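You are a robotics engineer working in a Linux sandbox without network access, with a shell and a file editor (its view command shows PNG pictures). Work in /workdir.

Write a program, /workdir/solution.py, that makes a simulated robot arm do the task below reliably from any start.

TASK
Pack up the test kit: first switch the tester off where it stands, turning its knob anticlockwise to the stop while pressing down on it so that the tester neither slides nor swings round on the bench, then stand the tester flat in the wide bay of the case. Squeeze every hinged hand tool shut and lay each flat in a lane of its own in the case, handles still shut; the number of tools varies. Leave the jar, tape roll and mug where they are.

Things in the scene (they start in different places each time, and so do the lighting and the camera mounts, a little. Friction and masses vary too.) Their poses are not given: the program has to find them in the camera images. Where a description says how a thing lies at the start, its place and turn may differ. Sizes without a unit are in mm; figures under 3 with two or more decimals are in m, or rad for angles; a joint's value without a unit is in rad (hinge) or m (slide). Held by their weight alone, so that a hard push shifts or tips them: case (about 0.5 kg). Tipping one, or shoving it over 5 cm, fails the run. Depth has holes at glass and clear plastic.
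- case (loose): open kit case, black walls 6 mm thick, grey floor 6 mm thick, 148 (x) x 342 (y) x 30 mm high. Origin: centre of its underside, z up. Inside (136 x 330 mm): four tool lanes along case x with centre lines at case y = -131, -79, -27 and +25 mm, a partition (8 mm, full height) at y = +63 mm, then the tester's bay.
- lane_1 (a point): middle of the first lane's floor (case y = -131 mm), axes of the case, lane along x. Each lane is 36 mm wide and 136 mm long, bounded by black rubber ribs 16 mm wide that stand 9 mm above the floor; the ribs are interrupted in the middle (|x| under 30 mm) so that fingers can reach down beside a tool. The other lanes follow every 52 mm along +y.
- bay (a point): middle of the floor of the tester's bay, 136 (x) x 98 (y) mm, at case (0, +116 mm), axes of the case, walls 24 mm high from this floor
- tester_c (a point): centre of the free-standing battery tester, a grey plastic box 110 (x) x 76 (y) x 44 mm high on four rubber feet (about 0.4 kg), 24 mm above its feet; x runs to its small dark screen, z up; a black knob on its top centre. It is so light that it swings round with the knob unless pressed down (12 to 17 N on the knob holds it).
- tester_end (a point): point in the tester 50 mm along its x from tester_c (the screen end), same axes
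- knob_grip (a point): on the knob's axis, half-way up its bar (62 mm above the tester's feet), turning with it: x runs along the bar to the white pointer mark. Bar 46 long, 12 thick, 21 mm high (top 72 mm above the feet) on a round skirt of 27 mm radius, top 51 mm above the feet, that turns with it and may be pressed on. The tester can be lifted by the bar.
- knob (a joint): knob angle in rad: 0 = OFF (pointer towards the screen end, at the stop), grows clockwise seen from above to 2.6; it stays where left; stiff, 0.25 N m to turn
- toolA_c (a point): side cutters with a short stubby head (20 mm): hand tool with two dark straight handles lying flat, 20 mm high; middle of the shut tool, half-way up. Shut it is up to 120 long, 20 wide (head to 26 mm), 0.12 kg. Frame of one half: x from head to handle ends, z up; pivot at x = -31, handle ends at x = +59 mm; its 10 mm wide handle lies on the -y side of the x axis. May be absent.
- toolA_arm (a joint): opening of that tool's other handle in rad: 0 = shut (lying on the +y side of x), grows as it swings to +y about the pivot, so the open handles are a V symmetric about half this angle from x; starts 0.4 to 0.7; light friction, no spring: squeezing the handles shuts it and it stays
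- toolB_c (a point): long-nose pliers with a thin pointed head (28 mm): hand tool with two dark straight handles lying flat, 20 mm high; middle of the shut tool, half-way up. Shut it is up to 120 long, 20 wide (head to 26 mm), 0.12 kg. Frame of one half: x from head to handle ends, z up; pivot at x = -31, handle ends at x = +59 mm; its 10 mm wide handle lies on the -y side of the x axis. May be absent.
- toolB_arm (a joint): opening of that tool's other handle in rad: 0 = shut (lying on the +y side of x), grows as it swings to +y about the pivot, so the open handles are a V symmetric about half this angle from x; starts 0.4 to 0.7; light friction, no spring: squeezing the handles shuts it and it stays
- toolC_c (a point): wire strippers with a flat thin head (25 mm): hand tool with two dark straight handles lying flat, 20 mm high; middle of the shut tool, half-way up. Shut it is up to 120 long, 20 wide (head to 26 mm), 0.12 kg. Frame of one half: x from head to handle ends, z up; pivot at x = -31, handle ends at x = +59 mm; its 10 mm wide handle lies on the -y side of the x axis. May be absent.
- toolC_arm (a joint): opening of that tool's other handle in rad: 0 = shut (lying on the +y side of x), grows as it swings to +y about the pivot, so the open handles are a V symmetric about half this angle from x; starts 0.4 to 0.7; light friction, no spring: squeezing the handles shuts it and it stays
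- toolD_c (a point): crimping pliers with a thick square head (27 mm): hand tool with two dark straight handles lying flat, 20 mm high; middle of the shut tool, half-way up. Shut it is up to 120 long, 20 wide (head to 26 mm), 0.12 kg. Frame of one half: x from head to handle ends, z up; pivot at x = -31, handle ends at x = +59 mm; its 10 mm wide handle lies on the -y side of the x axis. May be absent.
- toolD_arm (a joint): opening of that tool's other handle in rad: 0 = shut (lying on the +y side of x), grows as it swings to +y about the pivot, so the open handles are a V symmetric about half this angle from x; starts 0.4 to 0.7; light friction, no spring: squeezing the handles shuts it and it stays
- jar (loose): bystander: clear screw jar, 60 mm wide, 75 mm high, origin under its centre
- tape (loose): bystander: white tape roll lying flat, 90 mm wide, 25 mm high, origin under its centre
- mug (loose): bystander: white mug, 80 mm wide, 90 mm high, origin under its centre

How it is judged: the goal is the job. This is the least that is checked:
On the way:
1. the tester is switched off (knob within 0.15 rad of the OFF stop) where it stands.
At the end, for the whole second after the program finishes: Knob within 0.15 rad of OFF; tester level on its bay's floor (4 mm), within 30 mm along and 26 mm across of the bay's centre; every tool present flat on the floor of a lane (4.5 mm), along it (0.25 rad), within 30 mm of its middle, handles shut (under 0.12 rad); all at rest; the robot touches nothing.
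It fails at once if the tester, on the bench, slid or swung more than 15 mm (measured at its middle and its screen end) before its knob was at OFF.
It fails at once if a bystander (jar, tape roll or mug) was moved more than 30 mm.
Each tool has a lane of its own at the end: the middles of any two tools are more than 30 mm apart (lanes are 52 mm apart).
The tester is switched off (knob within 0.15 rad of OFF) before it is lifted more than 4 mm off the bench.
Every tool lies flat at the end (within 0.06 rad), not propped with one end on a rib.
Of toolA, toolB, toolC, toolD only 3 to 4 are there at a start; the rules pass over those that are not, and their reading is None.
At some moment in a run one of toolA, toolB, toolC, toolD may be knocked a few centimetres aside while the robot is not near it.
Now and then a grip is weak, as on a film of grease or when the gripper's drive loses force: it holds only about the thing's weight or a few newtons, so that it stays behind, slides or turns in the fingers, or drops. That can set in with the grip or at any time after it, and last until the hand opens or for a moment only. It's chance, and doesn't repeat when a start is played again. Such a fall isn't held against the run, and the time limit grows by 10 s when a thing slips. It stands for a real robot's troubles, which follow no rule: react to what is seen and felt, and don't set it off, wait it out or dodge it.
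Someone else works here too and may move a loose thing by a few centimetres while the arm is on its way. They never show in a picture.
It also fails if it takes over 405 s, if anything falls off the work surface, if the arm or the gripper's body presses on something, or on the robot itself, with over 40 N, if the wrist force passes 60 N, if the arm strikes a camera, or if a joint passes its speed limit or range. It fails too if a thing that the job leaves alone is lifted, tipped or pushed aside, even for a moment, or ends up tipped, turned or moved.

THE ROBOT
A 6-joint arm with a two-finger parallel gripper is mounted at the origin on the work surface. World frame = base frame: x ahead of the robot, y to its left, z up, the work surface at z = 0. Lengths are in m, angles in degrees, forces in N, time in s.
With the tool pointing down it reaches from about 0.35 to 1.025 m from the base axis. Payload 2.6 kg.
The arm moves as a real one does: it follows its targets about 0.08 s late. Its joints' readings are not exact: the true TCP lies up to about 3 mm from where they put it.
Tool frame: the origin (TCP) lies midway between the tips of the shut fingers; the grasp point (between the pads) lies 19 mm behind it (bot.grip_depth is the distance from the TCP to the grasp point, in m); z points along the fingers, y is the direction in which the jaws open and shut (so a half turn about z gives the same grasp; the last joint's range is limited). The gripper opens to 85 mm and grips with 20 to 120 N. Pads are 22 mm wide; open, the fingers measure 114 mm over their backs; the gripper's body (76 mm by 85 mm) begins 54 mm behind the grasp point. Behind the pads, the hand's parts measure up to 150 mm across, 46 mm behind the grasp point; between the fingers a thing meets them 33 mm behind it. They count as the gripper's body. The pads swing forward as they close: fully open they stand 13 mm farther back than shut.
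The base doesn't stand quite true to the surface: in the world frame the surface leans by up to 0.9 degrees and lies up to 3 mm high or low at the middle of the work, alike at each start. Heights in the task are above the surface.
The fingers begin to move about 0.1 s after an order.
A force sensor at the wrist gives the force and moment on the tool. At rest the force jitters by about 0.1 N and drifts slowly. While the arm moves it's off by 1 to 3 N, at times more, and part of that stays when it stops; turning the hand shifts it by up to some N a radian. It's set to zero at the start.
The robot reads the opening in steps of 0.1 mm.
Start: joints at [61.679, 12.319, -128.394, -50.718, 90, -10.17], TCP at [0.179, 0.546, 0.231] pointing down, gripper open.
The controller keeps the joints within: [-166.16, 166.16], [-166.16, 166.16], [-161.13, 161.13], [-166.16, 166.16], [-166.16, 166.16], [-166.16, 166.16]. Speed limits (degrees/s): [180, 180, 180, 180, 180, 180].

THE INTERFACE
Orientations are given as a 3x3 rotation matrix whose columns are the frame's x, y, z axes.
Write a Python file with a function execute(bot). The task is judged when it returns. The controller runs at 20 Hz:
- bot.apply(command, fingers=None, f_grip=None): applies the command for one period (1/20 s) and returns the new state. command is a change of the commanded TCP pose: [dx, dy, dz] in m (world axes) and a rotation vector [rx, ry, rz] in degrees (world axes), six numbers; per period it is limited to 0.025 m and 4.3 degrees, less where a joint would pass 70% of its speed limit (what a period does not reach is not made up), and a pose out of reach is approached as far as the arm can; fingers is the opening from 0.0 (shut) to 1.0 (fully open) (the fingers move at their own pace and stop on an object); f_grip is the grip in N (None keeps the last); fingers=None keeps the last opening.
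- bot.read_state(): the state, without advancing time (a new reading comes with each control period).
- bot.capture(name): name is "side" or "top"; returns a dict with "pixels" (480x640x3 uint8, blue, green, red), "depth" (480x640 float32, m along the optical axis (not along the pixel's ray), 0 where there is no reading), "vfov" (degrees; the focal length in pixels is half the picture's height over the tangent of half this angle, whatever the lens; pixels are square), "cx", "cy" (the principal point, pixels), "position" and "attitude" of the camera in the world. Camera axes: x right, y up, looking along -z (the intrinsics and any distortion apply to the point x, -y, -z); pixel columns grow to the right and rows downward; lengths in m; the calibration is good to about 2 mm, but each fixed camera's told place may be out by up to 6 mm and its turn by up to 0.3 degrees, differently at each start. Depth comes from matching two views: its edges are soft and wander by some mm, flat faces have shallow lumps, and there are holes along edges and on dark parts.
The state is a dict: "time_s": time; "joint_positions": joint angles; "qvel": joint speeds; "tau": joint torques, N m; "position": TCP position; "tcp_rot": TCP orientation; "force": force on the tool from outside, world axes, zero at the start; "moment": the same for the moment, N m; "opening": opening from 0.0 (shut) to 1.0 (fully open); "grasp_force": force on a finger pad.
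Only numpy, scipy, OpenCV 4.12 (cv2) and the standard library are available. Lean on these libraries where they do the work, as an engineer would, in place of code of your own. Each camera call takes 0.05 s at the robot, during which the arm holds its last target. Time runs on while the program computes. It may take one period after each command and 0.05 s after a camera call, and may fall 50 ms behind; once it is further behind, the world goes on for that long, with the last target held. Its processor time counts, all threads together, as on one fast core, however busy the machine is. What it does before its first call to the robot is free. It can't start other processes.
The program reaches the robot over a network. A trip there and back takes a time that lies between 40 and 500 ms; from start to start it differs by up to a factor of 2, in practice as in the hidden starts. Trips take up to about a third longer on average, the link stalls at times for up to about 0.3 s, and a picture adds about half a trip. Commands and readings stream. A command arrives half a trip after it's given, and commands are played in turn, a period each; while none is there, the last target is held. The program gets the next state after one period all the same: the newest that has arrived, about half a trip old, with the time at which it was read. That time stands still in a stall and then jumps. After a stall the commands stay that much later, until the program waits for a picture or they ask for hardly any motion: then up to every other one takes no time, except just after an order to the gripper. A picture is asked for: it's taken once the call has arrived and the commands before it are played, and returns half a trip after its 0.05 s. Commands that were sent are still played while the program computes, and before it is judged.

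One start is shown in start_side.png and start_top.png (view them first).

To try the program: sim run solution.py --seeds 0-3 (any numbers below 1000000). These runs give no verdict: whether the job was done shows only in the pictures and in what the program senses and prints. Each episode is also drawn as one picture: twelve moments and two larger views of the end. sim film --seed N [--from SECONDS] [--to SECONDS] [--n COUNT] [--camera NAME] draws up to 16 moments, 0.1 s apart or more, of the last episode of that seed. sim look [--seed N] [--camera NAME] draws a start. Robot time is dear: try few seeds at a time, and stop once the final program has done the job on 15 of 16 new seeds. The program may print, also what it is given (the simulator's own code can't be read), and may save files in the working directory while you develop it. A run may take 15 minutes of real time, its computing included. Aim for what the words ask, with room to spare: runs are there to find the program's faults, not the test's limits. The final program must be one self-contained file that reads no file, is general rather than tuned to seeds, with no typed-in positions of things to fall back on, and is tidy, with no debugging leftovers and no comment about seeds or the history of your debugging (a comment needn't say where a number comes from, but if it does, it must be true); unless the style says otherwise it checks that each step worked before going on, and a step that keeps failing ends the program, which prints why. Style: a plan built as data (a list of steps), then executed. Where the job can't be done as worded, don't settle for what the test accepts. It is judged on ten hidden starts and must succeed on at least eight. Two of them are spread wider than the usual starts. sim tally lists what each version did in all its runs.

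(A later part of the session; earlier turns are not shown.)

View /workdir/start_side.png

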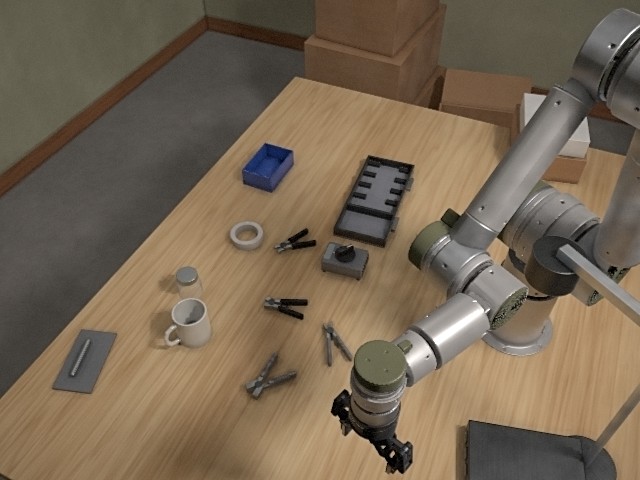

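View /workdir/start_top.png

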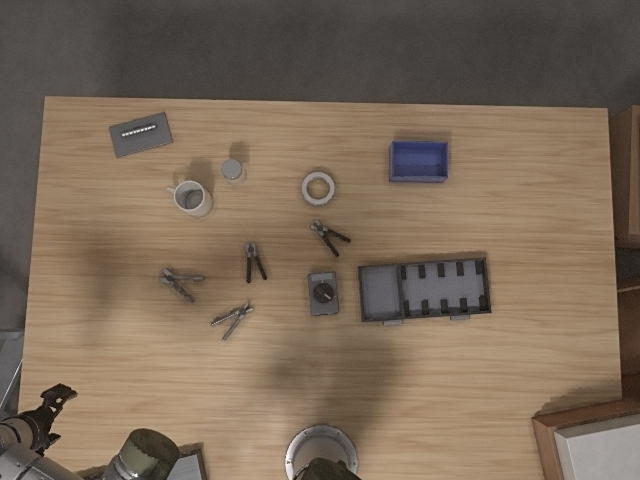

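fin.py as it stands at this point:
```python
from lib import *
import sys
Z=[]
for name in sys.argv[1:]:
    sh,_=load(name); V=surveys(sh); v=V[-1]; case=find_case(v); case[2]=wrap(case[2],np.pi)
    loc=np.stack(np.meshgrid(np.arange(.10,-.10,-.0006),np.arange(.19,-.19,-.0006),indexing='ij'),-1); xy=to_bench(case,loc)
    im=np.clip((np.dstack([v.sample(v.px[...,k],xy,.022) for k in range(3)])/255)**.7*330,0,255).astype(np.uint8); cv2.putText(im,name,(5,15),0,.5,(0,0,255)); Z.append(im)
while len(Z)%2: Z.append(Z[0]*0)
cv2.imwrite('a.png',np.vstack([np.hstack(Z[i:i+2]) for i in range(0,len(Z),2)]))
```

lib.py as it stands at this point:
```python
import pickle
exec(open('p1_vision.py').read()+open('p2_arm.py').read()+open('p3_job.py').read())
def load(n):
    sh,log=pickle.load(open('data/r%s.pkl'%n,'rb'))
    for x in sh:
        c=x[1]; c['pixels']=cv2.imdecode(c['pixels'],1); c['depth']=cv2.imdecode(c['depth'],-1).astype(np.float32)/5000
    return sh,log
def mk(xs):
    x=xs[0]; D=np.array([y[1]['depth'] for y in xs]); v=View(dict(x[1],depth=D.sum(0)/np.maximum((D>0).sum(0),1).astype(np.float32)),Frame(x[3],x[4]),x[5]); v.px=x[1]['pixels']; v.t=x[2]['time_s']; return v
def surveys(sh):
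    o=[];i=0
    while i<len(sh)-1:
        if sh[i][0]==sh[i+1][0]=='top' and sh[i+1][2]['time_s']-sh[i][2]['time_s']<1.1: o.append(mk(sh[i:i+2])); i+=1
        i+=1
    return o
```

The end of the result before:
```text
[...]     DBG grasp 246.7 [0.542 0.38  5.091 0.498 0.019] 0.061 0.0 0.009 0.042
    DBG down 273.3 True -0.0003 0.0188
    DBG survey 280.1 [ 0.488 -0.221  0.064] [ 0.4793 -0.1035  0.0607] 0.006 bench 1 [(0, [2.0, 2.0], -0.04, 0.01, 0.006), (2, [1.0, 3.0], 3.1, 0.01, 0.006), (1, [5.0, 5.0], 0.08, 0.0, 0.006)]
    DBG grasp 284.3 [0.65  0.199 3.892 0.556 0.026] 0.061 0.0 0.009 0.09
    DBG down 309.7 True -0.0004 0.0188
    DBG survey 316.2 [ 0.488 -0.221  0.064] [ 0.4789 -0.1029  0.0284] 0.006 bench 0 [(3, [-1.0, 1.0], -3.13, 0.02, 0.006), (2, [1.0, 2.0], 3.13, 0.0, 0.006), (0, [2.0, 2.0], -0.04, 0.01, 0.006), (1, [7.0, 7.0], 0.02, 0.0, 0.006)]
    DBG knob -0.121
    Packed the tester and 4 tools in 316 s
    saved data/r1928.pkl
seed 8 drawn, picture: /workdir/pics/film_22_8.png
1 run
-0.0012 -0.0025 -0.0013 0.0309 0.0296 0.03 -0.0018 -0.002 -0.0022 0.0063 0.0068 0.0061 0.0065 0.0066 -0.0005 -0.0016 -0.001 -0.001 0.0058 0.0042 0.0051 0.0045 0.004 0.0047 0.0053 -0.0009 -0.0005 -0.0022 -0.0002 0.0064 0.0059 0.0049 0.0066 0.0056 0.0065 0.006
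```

```bash
cd /workdir; python3 fin.py 3266 8817 1928; python3 - <<'E'
from lib import *
np.set_printoptions(suppress=True)
sh,log=load(1928)
for g,f,s in log[::5]:
    if 60<s['time_s']<78.5: print(round(s['time_s'],1),(g*1000).round(2),(s['position']*1000).round(2),s['force'].round(1),s['moment'][2].round(2),s['joint_positions'].round(2),round(s['opening']*85,1))
sh,_=load(1317); V=surveys(sh)
S=[x for x in sh if x[0]=='side'][-1]
cv2.imwrite('b.png',np.hstack([cv2.resize(x,(600,600),interpolation=cv2.INTER_CUBIC) for x in (V[3].px[190:340,360:510],V[-1].px[190:340,360:510],S[1]['pixels'][110:260,290:440])]))
E
```

View /workdir/a.png

View /workdir/b.png

```text
60.2 [432.08 248.97  52.87] [432.85 248.72  57.  ] [1.1 7.6 0.3] -0.03 [  17.85   38.94 -144.58  -93.01   90.6    67.33] 19.1
60.4 [432.08 248.97  52.56] [432.76 248.7   56.58] [1.1 7.7 0.3] -0.03 [  17.86   39.02 -144.58  -93.08   90.6    67.33] 19.1
60.7 [432.08 248.97  51.81] [432.58 248.66  55.8 ] [0.9 7.6 0.1] -0.02 [  17.86   39.17 -144.58  -93.2    90.6    67.33] 19.1
60.9 [432.08 248.97  51.4 ] [432.57 248.65  55.43] [0.9 7.6 0.2] -0.01 [  17.86   39.26 -144.58  -93.3    90.6    67.33] 19.1
61.2 [432.08 248.97  50.65] [432.4  248.59  54.59] [0.9 7.9 0.2] -0.03 [  17.86   39.43 -144.58  -93.44   90.6    67.33] 19.1
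61.4 [432.08 248.97  50.22] [432.77 248.69  54.35] [0.9 7.8 0.3] -0.04 [  17.85   39.52 -144.54  -93.54   90.6    67.33] 19.1
61.7 [432.08 248.97  50.58] [432.9  248.75  54.16] [-4.6  5.5 10.6] -0.02 [  17.86   39.64 -144.56  -93.76   90.59   67.33] 19.1
61.9 [432.08 248.97  50.58] [432.94 248.77  54.11] [-6.4  4.7 13.8] -0.01 [  17.87   39.68 -144.57  -93.85   90.58   67.33] 19.1
62.2 [432.08 248.97  50.58] [433.1  248.72  54.17] [-5.6  4.7 14.1] 0.0 [  17.86   39.69 -144.57  -93.87   90.57   67.33] 17.2
62.4 [432.08 248.97  50.58] [432.87 247.99  54.22] [-20.8  -4.2  33.1] -0.23 [  17.84   39.66 -144.63  -93.88   90.45   67.37] 10.7
62.7 [432.08 248.97  50.58] [432.77 248.01  54.26] [-16.7  -2.7  28.2] -0.22 [  17.85   39.65 -144.64  -93.88   90.45   67.37] 10.7
62.9 [432.08 248.97  50.65] [432.77 248.01  54.26] [-16.5  -2.6  28.2] -0.22 [  17.85   39.65 -144.64  -93.88   90.45   67.37] 10.7
63.2 [432.08 248.97  50.97] [432.77 248.01  54.26] [-16.5  -2.7  28.4] -0.23 [  17.85   39.65 -144.64  -93.88   90.45   67.37] 10.7
63.4 [432.08 248.97  51.29] [432.76 248.    54.26] [-17.   -3.3  28.5] -0.23 [  17.85   39.65 -144.64  -93.88   90.45   66.67] 10.7
63.7 [432.08 248.97  51.63] [432.69 247.93  54.24] [-18.2  -4.2  29.6] -0.24 [  17.85   39.65 -144.65  -93.88   90.44   62.94] 10.7
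63.9 [432.08 248.97  52.02] [432.62 247.85  54.23] [-19.8  -5.2  30.9] -0.23 [  17.85   39.65 -144.66  -93.88   90.43   58.65] 10.7
64.2 [432.08 248.97  52.42] [432.55 247.77  54.22] [-21.4  -5.8  32.9] -0.23 [  17.85   39.64 -144.67  -93.88   90.42   54.35] 10.7
64.4 [432.08 248.97  52.79] [432.48 247.67  54.27] [-19.9  -5.8  27.2] -0.23 [  17.84   39.61 -144.68  -93.83   90.41   50.05] 10.7
64.7 [432.08 248.97  52.93] [433.43 248.53  54.48] [-1.8  4.4  5.1] -0.3 [  17.84   39.6  -144.53  -93.74   90.53   45.74] 10.7
64.9 [432.08 248.97  52.82] [433.19 248.56  54.51] [0.1 6.  2.5] -0.26 [  17.84   39.53 -144.53  -93.59   90.56   41.4 ] 10.7
65.2 [432.08 248.97  52.71] [432.38 248.5   54.71] [-0.6  6.4 -3. ] -0.05 [  17.85   39.33 -144.55  -93.24   90.59   39.41] 10.6
65.4 [432.08 248.97  52.6 ] [432.72 248.7   55.65] [-1.   6.8 -3.7] -0.05 [  17.86   39.2  -144.56  -93.2    90.6    39.39] 10.6
65.7 [432.08 248.97  52.49] [432.79 248.73  55.8 ] [-0.7  6.7 -3.4] -0.05 [  17.86   39.18 -144.56  -93.2    90.6    39.39] 10.6
65.9 [432.08 248.97  52.38] [432.8  248.72  55.8 ] [-0.8  6.5 -3.4] -0.05 [  17.86   39.18 -144.56  -93.2    90.6    39.39] 10.6
66.2 [432.08 248.97  52.27] [432.8  248.72  55.8 ] [-0.9  6.4 -3.4] -0.04 [  17.86   39.18 -144.56  -93.2    90.6    39.39] 10.6
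66.4 [432.08 248.97  52.16] [432.8  248.72  55.8 ] [-0.9  6.4 -3.5] -0.06 [  17.86   39.18 -144.56  -93.2    90.6    39.39] 10.6
66.7 [432.08 248.97  52.05] [432.8  248.72  55.8 ] [-0.7  6.4 -3.6] -0.05 [  17.86   39.18 -144.56  -93.2    90.6    39.39] 10.6
66.9 [432.08 248.97  51.94] [432.8  248.72  55.8 ] [-0.7  6.5 -3.4] -0.04 [  17.86   39.18 -144.56  -93.2    90.6    39.39] 10.6
67.2 [432.08 248.97  51.83] [433.05 248.79  55.83] [-0.7  6.4 -3.3] -0.05 [  17.86   39.24 -144.56  -93.32   90.6    39.39] 10.6
67.4 [432.08 248.97  51.72] [432.76 248.72  55.16] [-0.6  6.3 -3.7] -0.05 [  17.86   39.34 -144.56  -93.36   90.6    39.39] 10.6
67.7 [432.08 248.97  51.61] [432.72 248.7   54.96] [-0.8  6.5 -3.3] -0.04 [  17.86   39.37 -144.56  -93.39   90.6    39.39] 10.6
67.9 [432.08 248.97  51.5 ] [432.71 248.69  54.85] [-0.7  6.4 -3.7] -0.06 [  17.86   39.4  -144.55  -93.42   90.6    39.39] 10.6
68.2 [432.08 248.97  51.39] [432.69 248.69  54.73] [-0.7  6.2 -3.6] -0.05 [  17.86   39.42 -144.55  -93.44   90.6    39.39] 10.6
68.4 [432.08 248.97  51.28] [432.68 248.71  54.67] [-1.3  6.3 -2.5] -0.04 [  17.86   39.44 -144.56  -93.47   90.6    39.39] 10.6
68.7 [432.08 248.97  51.17] [432.67 248.75  54.62] [-2.3  6.1 -0.9] -0.06 [  17.86   39.46 -144.56  -93.5    90.61   39.39] 10.6
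68.9 [432.08 248.97  51.06] [432.66 248.8   54.56] [-3.   6.1  1.2] -0.06 [  17.87   39.48 -144.56  -93.53   90.61   39.39] 10.6
69.2 [432.08 248.97  50.95] [432.66 248.84  54.51] [-4.2  5.9  3.8] -0.05 [  17.87   39.5  -144.56  -93.56   90.61   39.39] 10.6
69.4 [432.08 248.97  50.84] [432.67 248.85  54.48] [-5.5  5.7  6.5] -0.05 [  17.87   39.52 -144.57  -93.59   90.61   39.39] 10.6
69.7 [432.08 248.97  50.73] [432.69 248.86  54.47] [-6.5  5.3  7.7] -0.04 [  17.87   39.54 -144.57  -93.63   90.61   39.39] 10.6
69.9 [432.08 248.97  50.62] [432.7  248.86  54.45] [-7.3  5.   9.5] -0.04 [  17.87   39.55 -144.58  -93.66   90.61   39.39] 10.6
70.2 [432.08 248.97  50.51] [432.71 248.87  54.44] [-8.2  4.4 11.1] -0.03 [  17.87   39.57 -144.58  -93.69   90.61   39.39] 10.6
70.4 [432.08 248.97  50.44] [432.73 248.88  54.42] [-9.2  3.9 12.5] -0.05 [  17.87   39.58 -144.58  -93.73   90.6    39.39] 10.6
70.7 [432.08 248.97  50.42] [432.74 248.88  54.41] [-9.8  3.9 13.7] -0.04 [  17.87   39.6  -144.59  -93.75   90.6    39.4 ] 10.6
70.9 [432.08 248.97  50.42] [432.74 248.87  54.4 ] [-10.7   3.6  14.2] -0.27 [  17.87   39.6  -144.59  -93.77   90.6    38.66] 10.6
71.2 [432.08 248.97  50.42] [432.69 248.77  54.41] [-9.8  3.2 14.6] -0.27 [  17.87   39.6  -144.61  -93.78   90.59   34.93] 10.6
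71.4 [432.08 248.97  50.42] [432.65 248.65  54.4 ] [-10.2   2.1  14.9] -0.27 [  17.87   39.6  -144.61  -93.78   90.58   30.63] 10.6
71.7 [432.08 248.97  50.42] [432.63 248.53  54.39] [-10.8   1.2  15.7] -0.27 [  17.86   39.6  -144.62  -93.78   90.56   26.34] 10.6
71.9 [432.08 248.97  50.42] [432.62 248.41  54.38] [-11.4  -0.1  16.3] -0.26 [  17.86   39.6  -144.63  -93.78   90.54   22.04] 10.6
72.2 [432.08 248.97  50.42] [432.61 248.3   54.38] [-11.4  -0.5  17.6] -0.27 [  17.85   39.6  -144.63  -93.78   90.52   17.74] 10.6
72.4 [432.08 248.97  50.42] [432.61 248.19  54.37] [-11.7  -1.9  17.4] -0.26 [  17.85   39.6  -144.64  -93.79   90.5    13.9 ] 10.6
72.7 [432.08 248.97  50.42] [432.62 248.11  54.37] [-12.1  -2.1  17.5] -0.26 [  17.85   39.59 -144.64  -93.79   90.49   10.9 ] 10.6
72.9 [432.08 248.97  50.42] [432.63 248.04  54.37] [-12.2  -3.   17.7] -0.25 [  17.85   39.59 -144.64  -93.79   90.48    8.59] 10.6
73.2 [432.08 248.97  50.42] [432.63 247.99  54.37] [-12.1  -3.5  17.9] -0.26 [  17.84   39.59 -144.64  -93.79   90.47    6.79] 10.6
73.4 [432.08 248.97  50.42] [432.64 247.95  54.37] [-12.6  -3.8  17.7] -0.25 [  17.84   39.59 -144.64  -93.79   90.46    5.41] 10.6
73.7 [432.08 248.97  50.42] [432.65 247.92  54.37] [-12.3  -3.8  17.9] -0.27 [  17.84   39.59 -144.64  -93.79   90.46    4.33] 10.6
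73.9 [432.08 248.97  50.42] [432.65 247.9   54.37] [-12.   -4.3  18.3] -0.25 [  17.84   39.59 -144.64  -93.79   90.46    3.46] 10.6
74.2 [432.08 248.97  50.42] [432.66 247.88  54.36] [-12.1  -4.3  18.1] -0.25 [  17.84   39.59 -144.65  -93.79   90.45    2.6 ] 10.6
74.4 [432.08 248.97  50.42] [432.67 247.85  54.36] [-12.1  -4.6  18.1] -0.26 [  17.84   39.59 -144.65  -93.79   90.45    1.74] 10.6
74.7 [432.08 248.97  50.42] [432.67 247.83  54.37] [-12.2  -5.3  18.3] -0.24 [  17.84   39.59 -144.65  -93.79   90.44    0.88] 10.6
74.9 [432.08 248.97  50.42] [432.68 247.81  54.36] [-11.9  -5.2  18.3] -0.25 [  17.84   39.59 -144.65  -93.79   90.44    0.02] 10.6
75.2 [432.08 248.97  50.42] [432.68 247.78  54.36] [-12.3  -5.4  18.2] -0.24 [  17.84   39.59 -144.65  -93.79   90.44   -0.84] 10.6
75.4 [432.08 248.97  50.42] [432.69 247.76  54.36] [-11.9  -5.2  18.2] -0.25 [  17.83   39.59 -144.65  -93.79   90.43   -1.7 ] 10.6
75.7 [432.08 248.97  50.42] [432.7  247.74  54.36] [-12.1  -5.4  18.2] -0.25 [  17.83   39.59 -144.65  -93.79   90.43   -2.56] 10.6
75.9 [432.08 248.97  50.42] [432.71 247.72  54.36] [-12.1  -5.6  18.5] -0.26 [  17.83   39.59 -144.65  -93.79   90.42   -3.42] 10.6
76.2 [432.08 248.97  50.42] [432.72 247.7   54.36] [-12.   -6.   18.1] -0.25 [  17.83   39.59 -144.65  -93.79   90.42   -4.28] 10.6
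76.4 [432.08 248.97  50.42] [432.72 247.67  54.36] [-11.8  -6.3  17.9] -0.24 [  17.83   39.59 -144.65  -93.79   90.42   -5.14] 10.6
76.7 [432.08 248.97  50.42] [432.73 247.65  54.36] [-11.9  -6.1  18. ] -0.24 [  17.83   39.59 -144.65  -93.79   90.41   -6.  ] 10.6
76.9 [432.08 248.97  50.42] [432.74 247.63  54.36] [-11.6  -6.7  18.3] -0.32 [  17.83   39.59 -144.65  -93.79   90.41   -6.84] 10.6
77.2 [432.08 248.97  51.27] [433.01 247.9   54.39] [-8.5 -4.3 15.1] -0.45 [  17.83   39.61 -144.61  -93.79   90.45   -7.67] 10.6
77.4 [432.08 248.97  51.27] [433.11 248.08  54.44] [-4.7 -2.  10. ] -0.46 [  17.83   39.61 -144.6   -93.79   90.48   -8.19] 10.6
77.7 [432.08 248.97  51.27] [432.8  248.84  54.3 ] [-4.3  2.7  8.1] -0.05 [  17.85   39.63 -144.59  -93.79   90.63   -7.66] 14.0
77.9 [432.08 248.97  51.27] [432.34 249.31  53.9 ] [-3.8  5.4  2.5] -0.05 [  17.85   39.66 -144.59  -93.75   90.78   -7.57] 28.6
78.2 [432.08 248.97  51.27] [432.03 248.94  53.52] [-1.3  2.9  0.4] -0.04 [  17.86   39.64 -144.58  -93.62   90.69   -7.44] 34.0
78.4 [432.08 248.97  76.68] [431.91 248.69  53.48] [-1.3  3.1  0.6] -0.04 [  17.86   39.6  -144.58  -93.53   90.65   -7.39] 34.0
```

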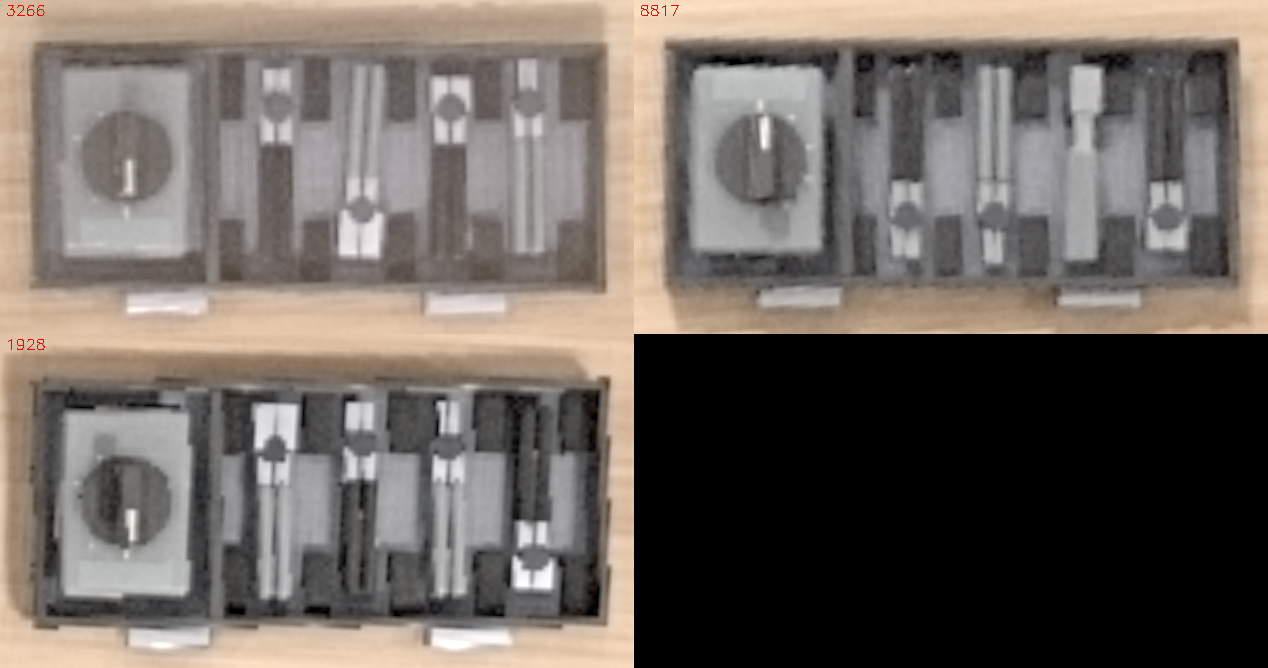

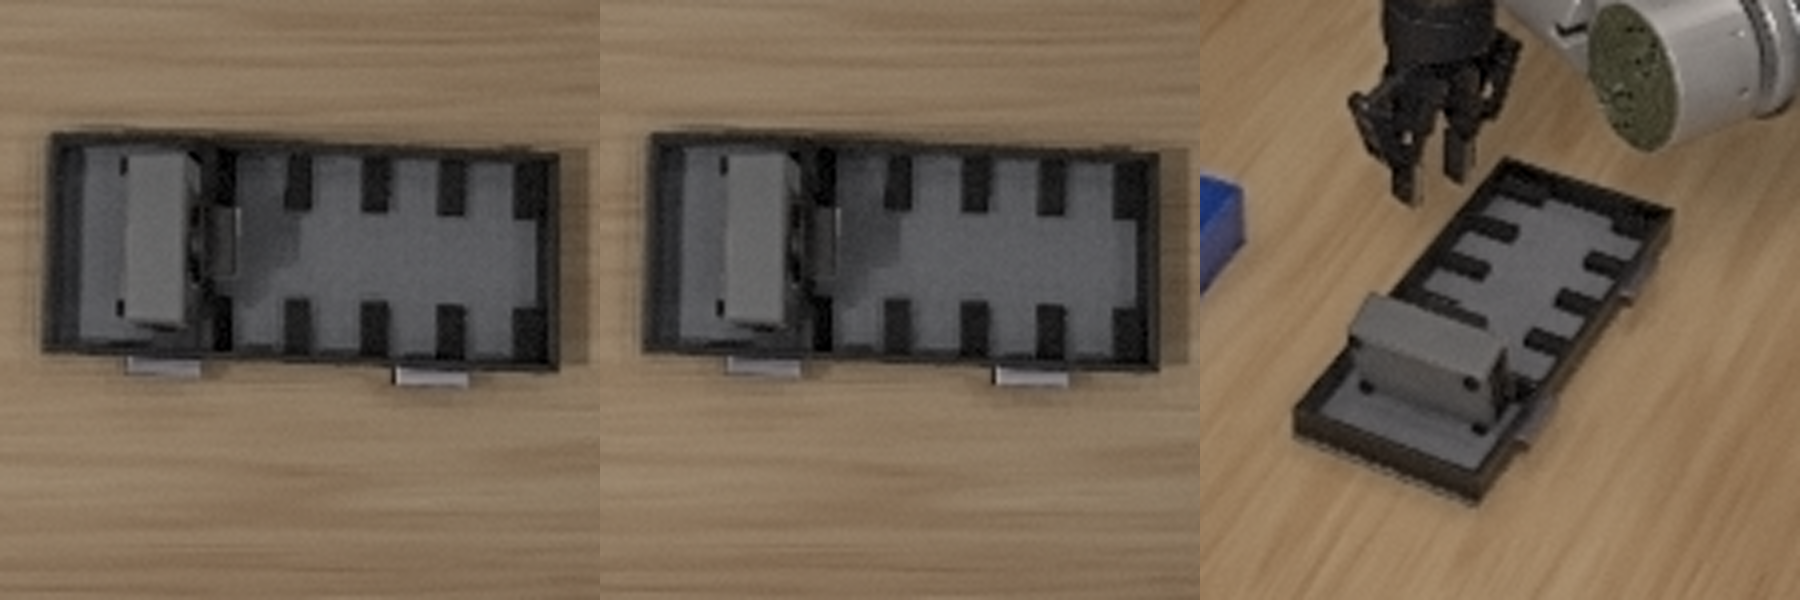

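```bash
cd /workdir; cat > t8.py <<'E'
from lib import *
np.set_printoptions(suppress=True)
def looks(view,pose):
    L,W,H=CASE_SIZE
    window,cover=view.window(case_model(pose),0); used=cv2.erode(cover(case_model(pose)),np.ones((3,3)))>.9; seen=np.sqrt(view.grey[window][used])
    ribs=[centred_box(.038,.016,.006,.015)+(x,y,0) for x in(-.049,.049) for y in np.r_[LANES_Y,LANES_Y[0]-.052]+.026]
    def res(t):
        P=lambda s:posed(t,s)
        op=cover([P(centred_box(L-.012,W-.012,H,H))]); fl=cover([P(centred_box(L-.012,W-.012,.006,.006))])*op
        r=cover([P(s) for s in ribs])*op; p=cover([P(centred_box(L,.008,.006,H)+(0,.063,0))])
        f=fl*(1-r)*(1-p)
        return unexplained(seen,[x[used] for x in (np.ones_like(op),op,f,r,p,f*blur(f,2))])
    return refine(res,pose,BOX_STEPS,.4)[0]
def bands(view,pose,w=.02):
    L,W,H=CASE_SIZE
    window,cover=view.window(case_model(pose),5); used=grow(cover(case_model(pose))>.5,4)&grow(cover(case_model(pose))<.5,4)&~latches(view,pose)[window]; seen=view.cover[window][used]
    def res(t):
        b=cover(case_model(t)); la=[b]+[cover(case_model(np.r_[to_bench(t,d),t[2]]))*(1-b) for d in((w,0),(-w,0),(0,w),(0,-w))]
        return unexplained(seen,[np.ones_like(seen)]+[blur(x,1.3)[used] for x in la])
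    return refine(res,pose,BOX_STEPS,.15)[0]
for n in (5225,2969,7963,8361,3971,3266,8817,1928,1317):
    sh,log=load(n); V=surveys(sh); v=V[1]; c=face_bay(v,find_case(v))
    o=[]
    B=Frame(sh[-1][3],sh[-1][4])
    for (g,f,s),(g2,f2,s2) in zip(log,log[1:]):
        if f==0 and f2>0 and g[2]<.07 and g[1]<-.05: o.append(((B.express(s['position'],np.eye(3))[0]-g)[:2]*1000).round(1).tolist())
    print(n,((looks(v,c)-c)*1000).round(1),((bands(v,c)-c)*1000).round(1),o)
E
OPENBLAS_NUM_THREADS=1 python3 t8.py
```

```text
5225 [  1.7  -1.2 -10.5] [-0.3  0.5  0.2] []
2969 [ 0.2  0.3 -4.2] [-0.3  0.2  0.1] [[0.2, -0.1], [0.1, -0.6], [0.3, -0.6], [0.3, -0.6], [0.3, -0.6]]
7963 [ 0.4 -0.8  1. ] [ 0.4  0.4 -0.4] [[0.7, 0.3], [0.6, -0.4], [0.6, -0.3], [0.6, -0.4], [0.7, 0.7]]
8361 [-2.2 -1.1  8.7] [ 0.9  0.8 -0.9] [[0.3, 0.0], [0.7, -0.3], [0.5, -0.1], [0.5, 0.0]]
3971 [  3.9  -0.7 -16.2] [-0.7 -0.   0.4] [[0.9, 1.1], [0.4, -0.7], [0.4, -0.9], [0.2, -0.8], [0.6, -0.3]]
3266 [ 1.1 -0.5 -6.4] [-0.7  0.2  0.6] [[0.7, 0.3], [0.8, -0.1], [0.7, -0.2]]
8817 [-0.7 -0.2  9. ] [1.1 0.1 0.1] [[0.5, -0.0], [1.6, -1.3], [0.7, -0.6], [0.6, -0.5], [0.9, -0.3]]
1928 [ 1.7 -0.4 -8.2] [-0.8 -0.9  0.2] [[0.1, 0.2], [0.5, -0.5], [0.1, -0.7], [1.2, -0.1], [1.1, 0.2]]
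1317 [ 1.  -0.4 -4.8] [ 0.   0.5 -0.1] []
```

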